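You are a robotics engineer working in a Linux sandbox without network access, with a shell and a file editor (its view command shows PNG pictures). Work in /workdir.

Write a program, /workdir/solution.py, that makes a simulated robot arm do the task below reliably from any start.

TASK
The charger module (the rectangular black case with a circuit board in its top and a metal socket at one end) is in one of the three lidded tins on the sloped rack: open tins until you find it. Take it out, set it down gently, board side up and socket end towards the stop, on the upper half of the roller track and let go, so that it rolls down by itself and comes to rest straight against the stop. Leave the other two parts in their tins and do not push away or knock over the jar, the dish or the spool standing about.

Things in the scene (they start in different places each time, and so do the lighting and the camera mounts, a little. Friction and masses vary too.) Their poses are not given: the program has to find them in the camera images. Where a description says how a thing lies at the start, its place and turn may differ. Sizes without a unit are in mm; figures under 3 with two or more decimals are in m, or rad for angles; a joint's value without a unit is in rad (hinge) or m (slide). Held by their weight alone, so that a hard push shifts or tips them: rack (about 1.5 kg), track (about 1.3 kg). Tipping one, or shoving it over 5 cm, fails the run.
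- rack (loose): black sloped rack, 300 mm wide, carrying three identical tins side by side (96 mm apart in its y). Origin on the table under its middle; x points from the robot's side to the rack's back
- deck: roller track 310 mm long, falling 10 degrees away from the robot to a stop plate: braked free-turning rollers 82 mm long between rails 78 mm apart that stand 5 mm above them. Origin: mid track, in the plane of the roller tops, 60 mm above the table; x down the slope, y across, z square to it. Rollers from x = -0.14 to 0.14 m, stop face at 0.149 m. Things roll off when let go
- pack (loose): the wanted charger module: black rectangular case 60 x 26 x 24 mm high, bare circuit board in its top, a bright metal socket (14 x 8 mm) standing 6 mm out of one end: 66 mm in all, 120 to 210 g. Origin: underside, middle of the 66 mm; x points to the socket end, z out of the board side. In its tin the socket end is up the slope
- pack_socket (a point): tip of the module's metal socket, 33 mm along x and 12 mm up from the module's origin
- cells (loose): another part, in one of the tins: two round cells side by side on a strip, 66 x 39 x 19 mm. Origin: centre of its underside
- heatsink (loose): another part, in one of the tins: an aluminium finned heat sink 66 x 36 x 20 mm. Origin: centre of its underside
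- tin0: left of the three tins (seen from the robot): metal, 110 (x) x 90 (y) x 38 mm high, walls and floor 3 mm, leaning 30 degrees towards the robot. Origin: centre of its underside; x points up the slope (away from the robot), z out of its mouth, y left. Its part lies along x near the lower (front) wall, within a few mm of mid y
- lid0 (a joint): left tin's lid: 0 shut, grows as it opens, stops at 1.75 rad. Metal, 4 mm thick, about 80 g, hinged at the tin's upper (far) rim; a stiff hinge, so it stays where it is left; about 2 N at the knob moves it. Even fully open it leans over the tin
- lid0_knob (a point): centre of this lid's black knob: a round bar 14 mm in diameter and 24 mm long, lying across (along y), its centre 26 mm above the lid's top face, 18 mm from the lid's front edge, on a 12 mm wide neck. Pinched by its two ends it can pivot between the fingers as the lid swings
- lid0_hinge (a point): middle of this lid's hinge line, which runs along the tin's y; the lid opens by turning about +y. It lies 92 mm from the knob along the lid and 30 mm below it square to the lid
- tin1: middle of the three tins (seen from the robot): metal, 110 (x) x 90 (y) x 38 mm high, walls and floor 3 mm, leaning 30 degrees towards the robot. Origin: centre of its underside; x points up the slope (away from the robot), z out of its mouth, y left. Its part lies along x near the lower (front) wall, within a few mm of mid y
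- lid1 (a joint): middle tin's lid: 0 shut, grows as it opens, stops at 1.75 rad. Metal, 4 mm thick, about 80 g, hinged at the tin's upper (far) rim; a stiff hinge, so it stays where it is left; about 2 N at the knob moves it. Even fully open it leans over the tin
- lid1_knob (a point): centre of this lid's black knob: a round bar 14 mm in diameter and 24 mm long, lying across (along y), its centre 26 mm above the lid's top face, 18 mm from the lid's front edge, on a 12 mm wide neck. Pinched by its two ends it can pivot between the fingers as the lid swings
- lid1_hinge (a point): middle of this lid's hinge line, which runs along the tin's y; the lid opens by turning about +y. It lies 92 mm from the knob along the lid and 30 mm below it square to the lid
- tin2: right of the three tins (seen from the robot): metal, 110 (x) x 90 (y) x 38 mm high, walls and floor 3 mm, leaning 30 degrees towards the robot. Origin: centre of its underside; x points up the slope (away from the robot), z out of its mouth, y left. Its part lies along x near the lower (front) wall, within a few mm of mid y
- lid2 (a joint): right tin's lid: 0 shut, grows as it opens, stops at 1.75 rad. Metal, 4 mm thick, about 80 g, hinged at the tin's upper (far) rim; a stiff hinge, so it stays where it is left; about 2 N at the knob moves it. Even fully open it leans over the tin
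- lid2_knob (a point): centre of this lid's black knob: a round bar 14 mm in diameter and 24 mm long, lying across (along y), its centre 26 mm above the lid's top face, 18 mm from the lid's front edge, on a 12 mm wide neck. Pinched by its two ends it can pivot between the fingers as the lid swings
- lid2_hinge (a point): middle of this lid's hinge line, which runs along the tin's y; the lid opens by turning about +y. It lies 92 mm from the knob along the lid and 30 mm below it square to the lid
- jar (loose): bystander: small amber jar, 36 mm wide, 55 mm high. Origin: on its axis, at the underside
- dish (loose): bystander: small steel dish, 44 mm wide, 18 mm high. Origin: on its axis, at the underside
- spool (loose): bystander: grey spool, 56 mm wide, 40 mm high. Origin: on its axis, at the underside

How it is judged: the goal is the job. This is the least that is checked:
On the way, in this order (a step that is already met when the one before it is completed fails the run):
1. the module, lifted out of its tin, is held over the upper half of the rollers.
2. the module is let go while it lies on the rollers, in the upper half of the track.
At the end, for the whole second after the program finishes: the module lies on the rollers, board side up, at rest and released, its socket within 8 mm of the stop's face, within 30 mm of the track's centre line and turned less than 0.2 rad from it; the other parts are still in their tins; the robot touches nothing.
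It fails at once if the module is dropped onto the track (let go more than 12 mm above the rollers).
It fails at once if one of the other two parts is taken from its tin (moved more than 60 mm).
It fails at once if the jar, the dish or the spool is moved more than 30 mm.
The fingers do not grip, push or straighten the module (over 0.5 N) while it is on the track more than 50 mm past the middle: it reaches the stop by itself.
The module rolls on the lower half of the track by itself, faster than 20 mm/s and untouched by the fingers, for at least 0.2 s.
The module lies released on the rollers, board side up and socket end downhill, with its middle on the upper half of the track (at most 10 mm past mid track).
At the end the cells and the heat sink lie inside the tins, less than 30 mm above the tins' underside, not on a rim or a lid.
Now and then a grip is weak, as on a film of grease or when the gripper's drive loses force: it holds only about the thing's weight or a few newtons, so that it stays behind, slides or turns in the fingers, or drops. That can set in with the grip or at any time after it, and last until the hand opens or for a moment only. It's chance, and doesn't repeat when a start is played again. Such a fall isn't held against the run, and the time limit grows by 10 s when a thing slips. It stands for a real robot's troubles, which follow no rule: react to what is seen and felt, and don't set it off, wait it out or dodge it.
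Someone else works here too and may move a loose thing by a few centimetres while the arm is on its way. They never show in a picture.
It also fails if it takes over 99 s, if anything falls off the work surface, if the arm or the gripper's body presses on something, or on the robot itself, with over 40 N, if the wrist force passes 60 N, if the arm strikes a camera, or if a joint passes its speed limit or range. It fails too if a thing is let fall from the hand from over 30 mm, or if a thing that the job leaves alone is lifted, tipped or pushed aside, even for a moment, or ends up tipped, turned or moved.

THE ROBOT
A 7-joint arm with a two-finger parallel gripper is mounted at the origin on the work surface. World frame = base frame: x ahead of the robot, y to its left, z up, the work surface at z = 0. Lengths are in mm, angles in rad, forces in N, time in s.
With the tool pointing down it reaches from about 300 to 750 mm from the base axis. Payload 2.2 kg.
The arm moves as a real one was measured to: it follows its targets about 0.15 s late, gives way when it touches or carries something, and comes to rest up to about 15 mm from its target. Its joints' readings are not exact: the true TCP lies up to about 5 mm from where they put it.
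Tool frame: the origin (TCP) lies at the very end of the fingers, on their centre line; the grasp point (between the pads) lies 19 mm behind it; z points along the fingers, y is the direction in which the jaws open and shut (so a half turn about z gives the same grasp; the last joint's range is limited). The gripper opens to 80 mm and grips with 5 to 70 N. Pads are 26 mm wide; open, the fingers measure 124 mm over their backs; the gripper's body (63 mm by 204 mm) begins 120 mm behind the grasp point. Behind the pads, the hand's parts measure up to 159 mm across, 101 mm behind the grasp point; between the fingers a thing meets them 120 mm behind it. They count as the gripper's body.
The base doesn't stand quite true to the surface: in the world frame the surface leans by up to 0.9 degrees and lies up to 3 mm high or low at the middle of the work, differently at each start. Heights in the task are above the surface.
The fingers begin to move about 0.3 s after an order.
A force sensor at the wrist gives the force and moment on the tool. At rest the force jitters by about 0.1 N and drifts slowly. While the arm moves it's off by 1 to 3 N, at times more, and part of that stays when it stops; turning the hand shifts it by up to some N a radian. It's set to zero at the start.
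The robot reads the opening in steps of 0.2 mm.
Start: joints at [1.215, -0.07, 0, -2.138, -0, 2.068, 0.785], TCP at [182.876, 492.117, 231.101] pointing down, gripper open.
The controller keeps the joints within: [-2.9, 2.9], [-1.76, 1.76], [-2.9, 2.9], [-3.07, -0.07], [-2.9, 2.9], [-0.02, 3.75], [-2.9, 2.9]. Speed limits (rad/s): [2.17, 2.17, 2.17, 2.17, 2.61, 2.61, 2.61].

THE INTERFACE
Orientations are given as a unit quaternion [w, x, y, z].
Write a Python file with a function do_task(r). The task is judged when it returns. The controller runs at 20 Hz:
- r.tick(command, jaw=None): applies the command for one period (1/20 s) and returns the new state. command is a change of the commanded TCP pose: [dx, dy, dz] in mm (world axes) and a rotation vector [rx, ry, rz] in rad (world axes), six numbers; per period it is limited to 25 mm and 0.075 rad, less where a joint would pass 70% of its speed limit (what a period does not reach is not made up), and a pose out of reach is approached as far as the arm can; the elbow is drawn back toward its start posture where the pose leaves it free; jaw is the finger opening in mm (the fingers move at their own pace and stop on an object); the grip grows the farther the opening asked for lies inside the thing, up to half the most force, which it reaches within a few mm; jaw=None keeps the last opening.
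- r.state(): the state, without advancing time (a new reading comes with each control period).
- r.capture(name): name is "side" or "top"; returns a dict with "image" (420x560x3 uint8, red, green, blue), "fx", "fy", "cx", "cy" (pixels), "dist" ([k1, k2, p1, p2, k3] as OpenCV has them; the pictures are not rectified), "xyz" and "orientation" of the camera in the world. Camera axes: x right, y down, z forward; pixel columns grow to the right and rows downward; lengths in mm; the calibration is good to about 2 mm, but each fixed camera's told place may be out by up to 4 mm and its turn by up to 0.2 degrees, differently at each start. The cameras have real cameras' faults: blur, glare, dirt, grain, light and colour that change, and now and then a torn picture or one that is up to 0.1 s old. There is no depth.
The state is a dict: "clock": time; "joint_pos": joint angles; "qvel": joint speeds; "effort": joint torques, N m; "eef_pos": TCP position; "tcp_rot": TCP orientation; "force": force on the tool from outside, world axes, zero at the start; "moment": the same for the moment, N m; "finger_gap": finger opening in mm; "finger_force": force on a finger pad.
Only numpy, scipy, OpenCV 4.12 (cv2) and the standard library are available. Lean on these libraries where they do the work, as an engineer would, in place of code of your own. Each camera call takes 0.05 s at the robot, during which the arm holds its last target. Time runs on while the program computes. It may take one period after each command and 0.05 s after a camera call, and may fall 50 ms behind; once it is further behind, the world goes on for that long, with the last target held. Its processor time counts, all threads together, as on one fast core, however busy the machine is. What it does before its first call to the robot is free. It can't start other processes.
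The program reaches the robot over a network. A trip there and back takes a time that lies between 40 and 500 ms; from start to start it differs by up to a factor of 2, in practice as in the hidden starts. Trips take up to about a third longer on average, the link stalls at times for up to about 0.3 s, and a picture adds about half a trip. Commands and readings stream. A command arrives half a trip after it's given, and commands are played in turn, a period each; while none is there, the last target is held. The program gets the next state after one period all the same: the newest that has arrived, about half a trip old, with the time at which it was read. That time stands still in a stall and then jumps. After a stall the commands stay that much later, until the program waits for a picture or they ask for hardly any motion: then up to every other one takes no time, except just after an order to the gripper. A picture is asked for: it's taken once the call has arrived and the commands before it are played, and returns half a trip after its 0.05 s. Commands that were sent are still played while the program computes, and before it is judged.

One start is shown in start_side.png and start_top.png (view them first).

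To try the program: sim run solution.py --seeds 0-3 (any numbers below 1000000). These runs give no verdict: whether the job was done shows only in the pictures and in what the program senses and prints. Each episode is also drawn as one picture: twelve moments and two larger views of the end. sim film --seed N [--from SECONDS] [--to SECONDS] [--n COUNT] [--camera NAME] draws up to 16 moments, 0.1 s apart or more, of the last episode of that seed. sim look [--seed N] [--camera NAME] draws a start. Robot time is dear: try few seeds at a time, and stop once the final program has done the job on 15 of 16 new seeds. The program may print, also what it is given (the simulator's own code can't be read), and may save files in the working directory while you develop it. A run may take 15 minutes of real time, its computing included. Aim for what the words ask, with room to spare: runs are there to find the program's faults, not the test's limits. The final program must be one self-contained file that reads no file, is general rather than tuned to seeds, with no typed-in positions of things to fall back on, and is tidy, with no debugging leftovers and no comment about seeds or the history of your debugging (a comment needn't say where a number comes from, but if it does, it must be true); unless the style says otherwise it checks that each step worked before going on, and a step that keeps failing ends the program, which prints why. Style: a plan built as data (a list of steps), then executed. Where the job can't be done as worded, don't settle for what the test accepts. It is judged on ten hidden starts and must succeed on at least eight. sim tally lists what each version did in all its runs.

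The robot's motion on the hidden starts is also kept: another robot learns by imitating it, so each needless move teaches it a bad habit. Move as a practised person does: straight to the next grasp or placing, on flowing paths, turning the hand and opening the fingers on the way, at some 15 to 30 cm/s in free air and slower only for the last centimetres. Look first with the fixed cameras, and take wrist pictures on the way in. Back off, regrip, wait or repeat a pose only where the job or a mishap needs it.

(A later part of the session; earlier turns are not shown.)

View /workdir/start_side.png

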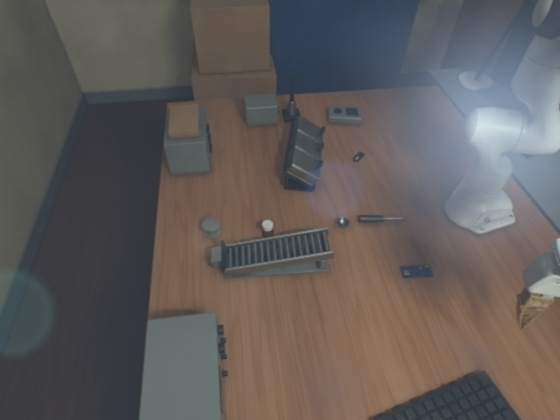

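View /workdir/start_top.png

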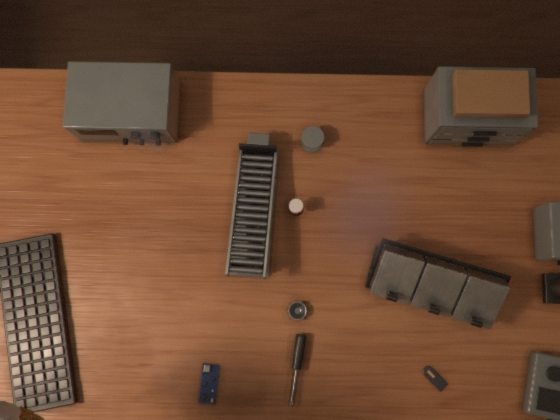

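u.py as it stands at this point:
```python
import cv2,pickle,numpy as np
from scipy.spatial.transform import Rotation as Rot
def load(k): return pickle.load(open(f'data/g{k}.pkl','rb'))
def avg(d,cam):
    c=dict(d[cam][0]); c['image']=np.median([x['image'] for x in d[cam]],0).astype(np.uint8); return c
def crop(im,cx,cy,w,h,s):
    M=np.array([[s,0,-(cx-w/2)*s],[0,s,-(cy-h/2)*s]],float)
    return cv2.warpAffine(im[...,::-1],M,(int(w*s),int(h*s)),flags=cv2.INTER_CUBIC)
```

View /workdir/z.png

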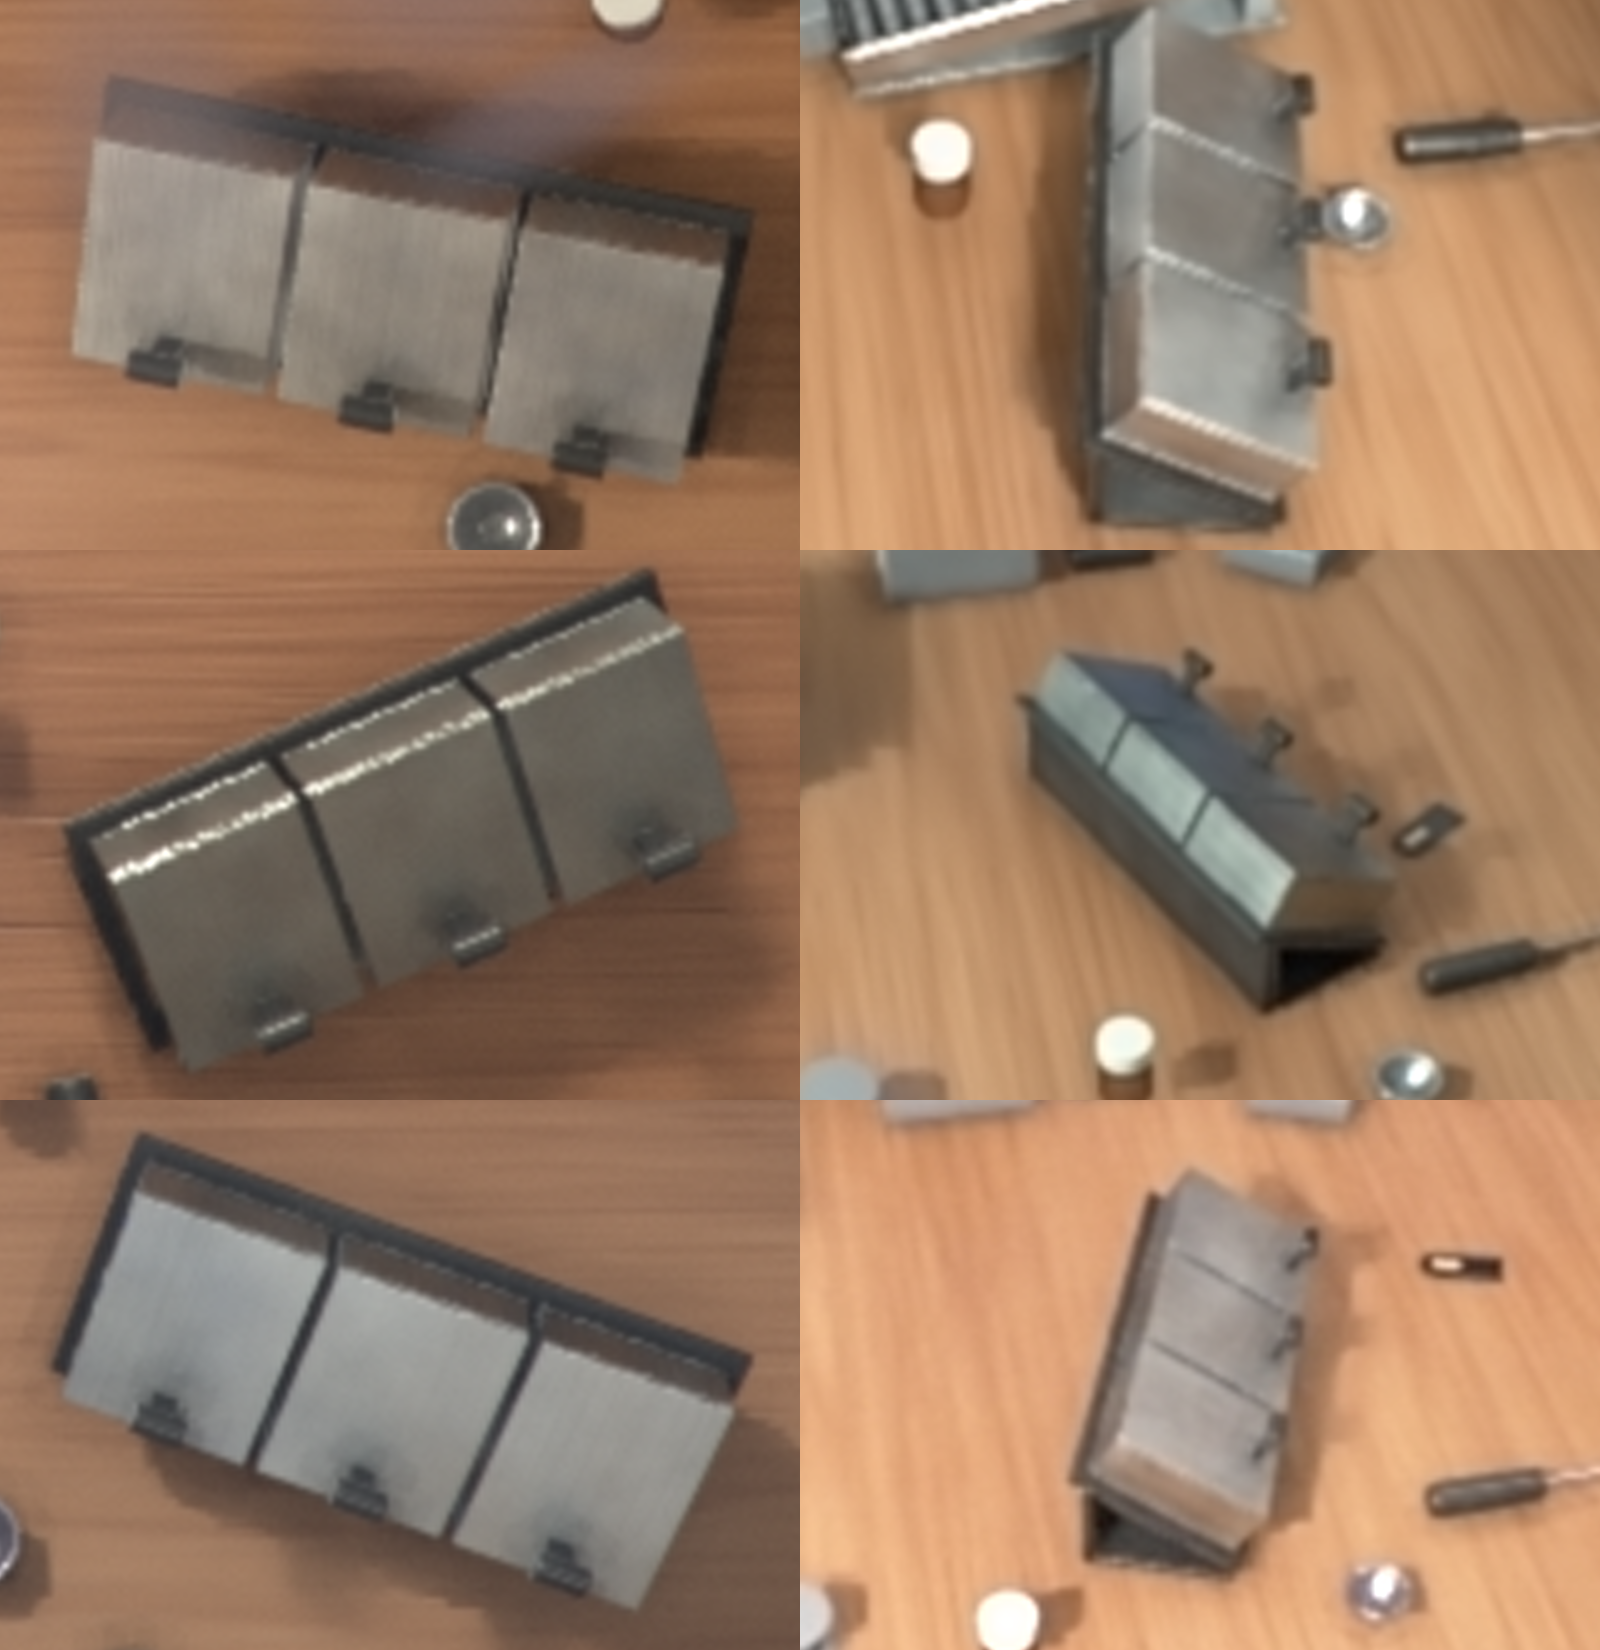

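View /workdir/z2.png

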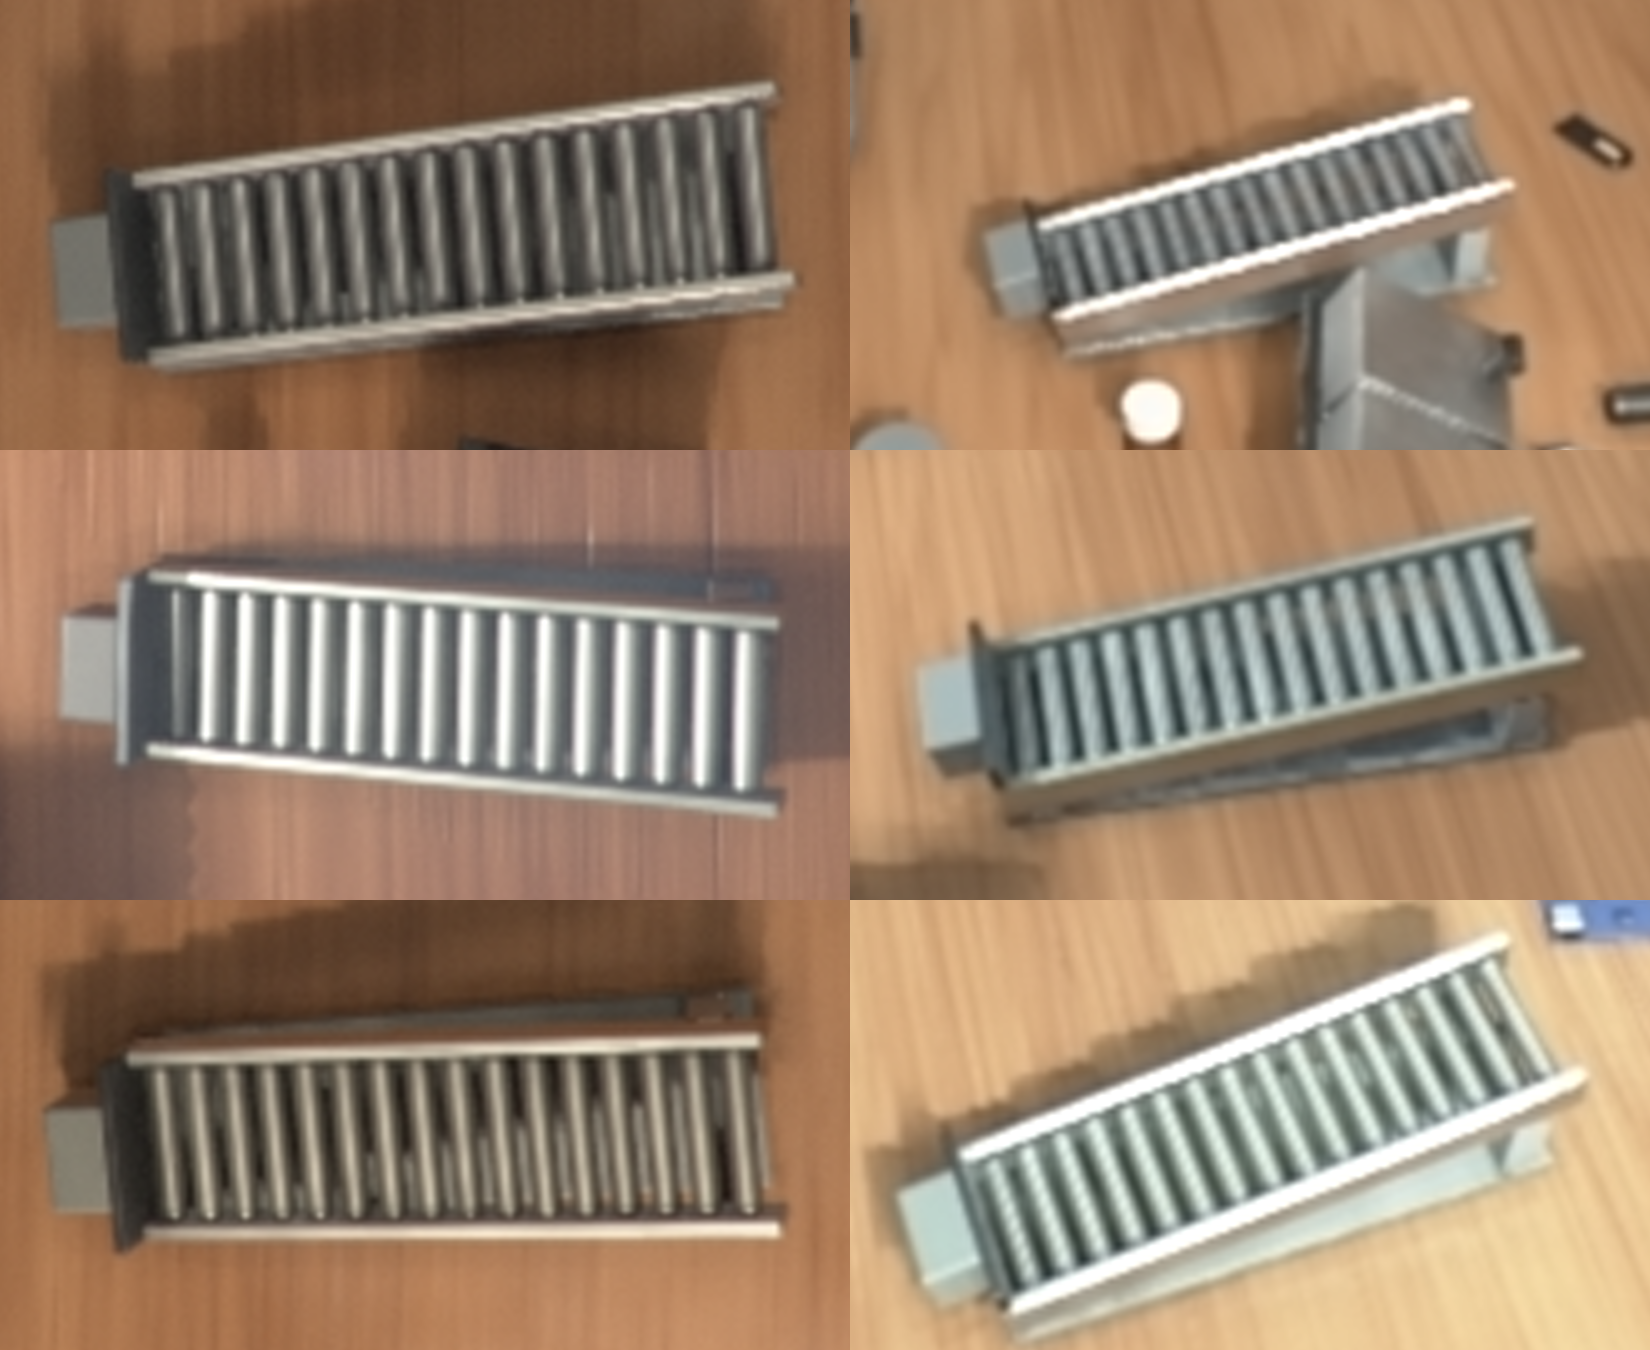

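```bash
cd /workdir; cat > v0.py <<'E'
from u import *
from scipy.optimize import minimize
def Ry(a): return Rot.from_rotvec([0,a,0]).as_matrix()
def Rz(a): return Rot.from_rotvec([0,0,a]).as_matrix()
class View:
    def __init__(s,c):
        s.K=np.array([[c['fx'],0,c['cx']],[0,c['fy'],c['cy']],[0,0,1]])
        s.im=cv2.undistort(c['image'],s.K,np.asarray(c['dist']))
        s.o=np.array(c['xyz']); s.R=Rot.from_quat(np.roll(c['orientation'],-1)).as_matrix()
    def px(s,P):
        q=(P-s.o)@s.R@s.K.T
        return q[...,:2]/q[...,2:]
    def back(s,uv,z):
        d=s.R@np.linalg.solve(s.K,[uv[0],uv[1],1]); return s.o+d*(z-s.o[2])/d[2]
def rectify(v,o,ex,ey,xr,yr,s=4):
    X,Y=np.meshgrid(np.arange(xr[0],xr[1],1/s),np.arange(yr[1],yr[0],-1/s))
    uv=v.px(o+X[...,None]*ex+Y[...,None]*ey).astype(np.float32)
    return cv2.remap(v.im,uv,None,cv2.INTER_CUBIC)
E
python3 -c "
from v0 import *
from scipy.optimize import least_squares
# hand-picked corners in the zooms
def un(z,c,w,h,off): return np.array(c)+ (np.array(z)-off)/5-[w/2,h/2]
def tri(k,a,b):
    d=load(k); T,S=View(d['top'][0]),View(d['side'][0])
    c=d['side'][0]; b=cv2.undistortPoints(np.array([[b]]),S.K,c['dist'],P=S.K)[0,0]
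    r=least_squares(lambda p:np.r_[T.px(p)-a,S.px(p)-b],[500,0,50]); return r.x.round(1),r.fun.round(1)
for n,a,b in (('lid back left',(97,140),(1145,400)),('lid front left',(73,356),(1315,465)),('knob0',(155,368),(1318,358)),('knob2',(580,460),(1302,92)),('plate back left',(110,75),(1088,440))):
    print(n,tri(0,un(a,(240,262),160,110,(0,0)),un(b,(320,250),160,110,(800,0))))
for n,a,b in (('lid back left',(135,1193),(1120,1440)),('lid front left',(63,1397),(1263,1520)),('knob0',(158,1422),(1273,1425)),('knob2',(562,1580),(1310,1240)),('plate back left',(140,1133),(1070,1480))):
    print(n,tri(5,un(a,(368,270),160,110,(0,1100)),un(b,(303,185),160,110,(800,1100))))
# flange offset
def fk(q):
    T=np.eye(4)
    for a,d,al,t in zip([0,0,0,82.5,-82.5,0,88],[333,0,316,0,384,0,0],np.array([0,-1,1,1,-1,1,1])*np.pi/2,q):
        ca,sa,ct,st=np.cos(al),np.sin(al),np.cos(t),np.sin(t)
        T=T@np.array([[ct,-st,0,a],[st*ca,ct*ca,-sa,-d*sa],[st*sa,ct*sa,ca,d*ca],[0,0,0,1]])
    return T
s=load(0)['state'];T=fk(s['joint_pos']);print(T[:3,:3].T@(s['eef_pos']-T[:3,3]), Rot.from_matrix(T[:3,:3].T@Rot.from_quat(np.roll(s['tcp_rot'],-1)).as_matrix()).as_rotvec()); print(Rot.from_quat(np.roll(s['tcp_rot'],-1)).as_matrix())
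"
```

```text
lid back left (array([586.9, 234.5, 116.5]), array([-0.3,  0.9, -1.1, -0.2]))
lid front left (array([495.1, 254.4,  64.8]), array([-0.2,  0.4, -0.5, -0.1]))
knob0 (array([487.9, 210.6,  98.3]), array([-0.3,  0.7, -0.9, -0.1]))
knob2 (array([447. ,  23.1,  94.3]), array([-0.2,  0.5, -0.8, -0.1]))
plate back left (array([617.5, 236.1,  89. ]), array([-0.6,  1.7, -2. , -0.4]))
lid back left (array([580.4, -61. , 106.8]), array([ 0. , -0.1,  0.2,  0. ]))
lid front left (array([492.7, -28.5,  50. ]), array([ 0.2, -0.5,  0.7,  0.1]))
knob0 (array([479.3, -70. ,  92. ]), array([ 0.1, -0.3,  0.5,  0.1]))
knob2 (array([ 407. , -249.4,   85.3]), array([ 0.2, -0.5,  0.8,  0.1]))
plate back left (array([611.9, -65.4,  72.2]), array([ 0. , -0.1,  0.1,  0. ]))
[-4.51273725e-13 -5.84825950e-13  3.12300000e+02] [ 1.77631118e-15 -5.48092364e-16 -7.85000000e-01]
[[ 3.48356767e-01  9.37361685e-01 -7.95868234e-04]
 [ 9.37359216e-01 -3.48357676e-01 -2.15151059e-03]
 [-2.29399040e-03  3.47884813e-06 -9.99997369e-01]]
```

```bash
cd /workdir; cat > v1.py <<'E'
from v0 import *
import itertools
def box(lo,hi,R=np.eye(3),o=np.zeros(3)):
    lo,hi=np.array(lo,float),np.array(hi,float)
    return (R,o+R@(lo+hi)/2,(hi-lo)/2)
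def edges(b):
    R,c,h=b; out=[]
    for ax in range(3):
        for s1,s2 in itertools.product((-1,1),repeat=2):
            s=np.zeros(3); s[(ax+1)%3]=s1; s[(ax+2)%3]=s2
            a=s.copy();a[ax]=-1;e=s.copy();e[ax]=1
            out.append((c+R@(a*h),c+R@(e*h)))
    return out
def hidden(P,eye,boxes):
    hid=np.zeros(P.shape[:-1],bool)
    for R,c,h in boxes:
        p=(P-c)@R; d=(eye-P)@R; d=np.where(abs(d)<1e-9,1e-9,d)
        t1,t2=(-h+.3-p)/d,(h-.3-p)/d
        a,b=np.minimum(t1,t2).max(-1),np.maximum(t1,t2).min(-1)
        hid|=(a<b)&(b>0)
    return hid
RT=Ry(-np.pi/6); RD=Ry(np.radians(10))
def rack(h=50,pb=67,pf=-60,pt=6,pw=150):
    B=[]
    for y in (96,0,-96):
        o=np.array([0,y,h])
        B+=[box((-55,-45,0),(55,45,42),RT,o),box((-43,-12,62),(-31,12,74),RT,o)]
    B.append(box((pf,-pw,-pt),(pb,pw,0),RT,np.array([0,0,h])))
    return B
def deck(rw=45,ri=39,x0=-155,x1=149,rd=-22,sh=30,sw=45,st=6,bl=30,bw=25,bh=20):
    o=np.array([0,0,60.])
    return [box((x0,ri,rd),(x1,rw,5),RD,o),box((x0,-rw,rd),(x1,-ri,5),RD,o),box((149,-sw,rd),(149+st,sw,sh),RD,o),box((149+st,-bw,rd),(149+st+bl,bw,bh),RD,o)]
def world(p,P): return P@Rz(p[3]).T+p[:3]
def draw(v,B,p,s=5,size=(170,170)):
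    c=v.px(world(p,np.array([0,0,60.])));im=crop(v.im,*c,*size,s)
    eye=Rz(p[3]).T@(v.o-p[:3])
    for b in B:
        for a,e in edges(b):
            P=np.linspace(a,e,int(np.linalg.norm(a-e)/4)+2);P=P[~hidden(P,eye,B)]
            for q in (v.px(world(p,P))-c+np.array(size)/2)*s: cv2.circle(im,tuple(np.round(q).astype(int).tolist()),1,(0,255,0),-1)
    return im
def grad(v,sig=.8):
    if not hasattr(v,'g'): v.g={}
    if sig not in v.g:
        L=cv2.GaussianBlur(np.log(v.im.astype(np.float32)+12),(0,0),sig)
        v.g[sig]=[cv2.Sobel(L,cv2.CV_32F,1,0,ksize=1,scale=.5),cv2.Sobel(L,cv2.CV_32F,0,1,ksize=1,scale=.5)]
    return v.g[sig]
def pieces(B,n=None):
    P=[];T=[]
    for b in B:
        for a,e in edges(b):
            L=np.linalg.norm(a-e)
            if L<10: continue
            k=max(1,round(L/20));t=(np.arange(4*k)+.5)/(4*k)
            P.append((a+t[:,None]*(e-a)).reshape(k,4,3));T+=[(e-a)/L]*k
    return np.concatenate(P),np.array(T)
def score(v,P,T,p,sig=.8):
    W=world(p,P);uv=v.px(W);t=v.px(W+T[:,None]@Rz(p[3]).T)-uv;t/=np.linalg.norm(t,axis=-1,keepdims=True)
    from scipy.ndimage import map_coordinates
    gx,gy=[cv2.remap(g,uv.astype(np.float32),None,cv2.INTER_CUBIC) for g in grad(v,sig)]
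    g=np.linalg.norm((gx*t[...,1:]-gy*t[...,:1]).mean(1),axis=-1)
    return (g/(g+.15/sig)).sum()
def vis(v,B,p):
    P,T=pieces(B); ok=~hidden(P,Rz(p[3]).T@(v.o-p[:3]),B).any(1); return P[ok],T[ok]
def fit(v,B,p):
    p=np.array(p,float)
    for sig in (2,.8):
        P,T=vis(v,B,p)
        f=lambda d:-score(v,P,T,p+[d[0],d[1],0,d[2]/100],sig)
        d=minimize(f,np.zeros(3),method='Nelder-Mead',options=dict(initial_simplex=np.r_[np.zeros((1,3)),np.eye(3)*2*sig],xatol=.05,fatol=.01)).x
        p=p+[d[0],d[1],0,d[2]/100]
    return p
# rough clicks: middle knob, rack left->right direction; track ends
RK={0:((233,288),(191,280),(276,299)),1:((398,299),(359,315),(436,281)),2:((151,314),(110,304),(191,324)),3:((345,255),(303,253),(388,257)),4:((177,263),(138,277),(216,248)),5:((360,294),(320,279),(400,311)),6:((381,291),(344,271),(419,312)),7:((225,250),(184,243),(267,257)),8:((231,262),(189,265),(274,261))}
DK={0:((361,311),(346,183)),1:((179,308),(188,182)),2:((364,302),(383,178)),3:((239,262),(260,140)),4:((424,328),(436,200)),5:((164,270),(192,146)),6:((164,314),(159,186)),7:((333,289),(341,162)),8:((395,311),(400,184))}
def init(k,v):
    m,l,r=[v.back(x,90) for x in RK[k]];yaw=np.arctan2(*(l-r)[1::-1])-np.pi/2
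    pr=np.r_[(m+Rz(yaw)@[66,0,0])[:2],0,yaw]
    a,b=v.back(DK[k][0],90),v.back(DK[k][1],40)
    return pr,np.r_[((a+b)/2)[:2],0,np.arctan2(*(b-a)[1::-1])]
if __name__=='__main__':
    np.set_printoptions(precision=2,suppress=True)
    A=[];D=[];res={}
    for k in range(9):
        d=load(k);T,S=View(avg(d,'top')),View(avg(d,'side'))
        pr,pd=init(k,T);pr=fit(T,rack(),pr);pd=fit(T,deck(),pd);prs=fit(S,rack(),pr);pds=fit(S,deck(),pd)
        print(k,pr,prs-pr,pd,pds-pd);res[k]=pr,prs,pd,pds
        A.append(np.hstack([draw(T,rack(),pr,size=(160,110)),draw(S,rack(),prs,size=(160,110))]));D.append(np.hstack([cv2.rotate(draw(T,deck(),pd,size=(100,170)),2),draw(S,deck(),pds,size=(170,100))]))
    pickle.dump(res,open('fits.pkl','wb'))
    cv2.imwrite('z.png',np.vstack([A[0],A[1],A[5]]));cv2.imwrite('z2.png',np.vstack([D[0],D[1],D[6]]))
E
python3 v1.py
```

View /workdir/z.png

View /workdir/z2.png

```text
0 [533.27 102.99   0.    -0.21] [-5.1   0.02  0.   -0.02] [ 568.57 -150.84    0.      0.09] [-0.93 -2.98  0.    0.01]
1 [ 499.05 -209.12    0.      0.39] [-0.13 -2.32  0.    0.01] [574.68 256.67   0.    -0.04] [ 6.22 -2.93  0.    0.05]
2 [473.46 280.98   0.    -0.23] [2.73 4.83 0.   0.  ] [ 593.29 -204.18    0.     -0.18] [ 5.03  5.41  0.   -0.  ]
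3 [ 589.61 -114.28    0.     -0.04] [-0.76  5.57  0.    0.  ] [660.87 118.29   0.    -0.14] [-1.96 -2.33  0.   -0.02]
4 [588.01 301.9    0.     0.35] [5.52 3.17 0.   0.01] [ 534.54 -320.82    0.     -0.13] [ 1.08 -0.91  0.    0.02]
5 [ 503.85 -181.72    0.     -0.36] [ 3.1   4.37  0.   -0.01] [657.15 255.37   0.    -0.18] [ 1.24 -1.32  0.    0.01]
6 [ 520.   -221.95    0.     -0.48] [5.5  8.62 0.   0.  ] [553.   320.25   0.     0.13] [  1.89 -12.49   0.     0.  ]
7 [617.45 131.65   0.    -0.19] [ 2.78  5.09  0.   -0.01] [ 628.28 -118.36    0.     -0.07] [2.6  2.95 0.   0.  ]
8 [584.53 125.02   0.     0.1 ] [ 0.33 -0.61  0.    0.  ] [ 571.7  -272.21    0.     -0.05] [-4.52 -6.24  0.    0.01]
```

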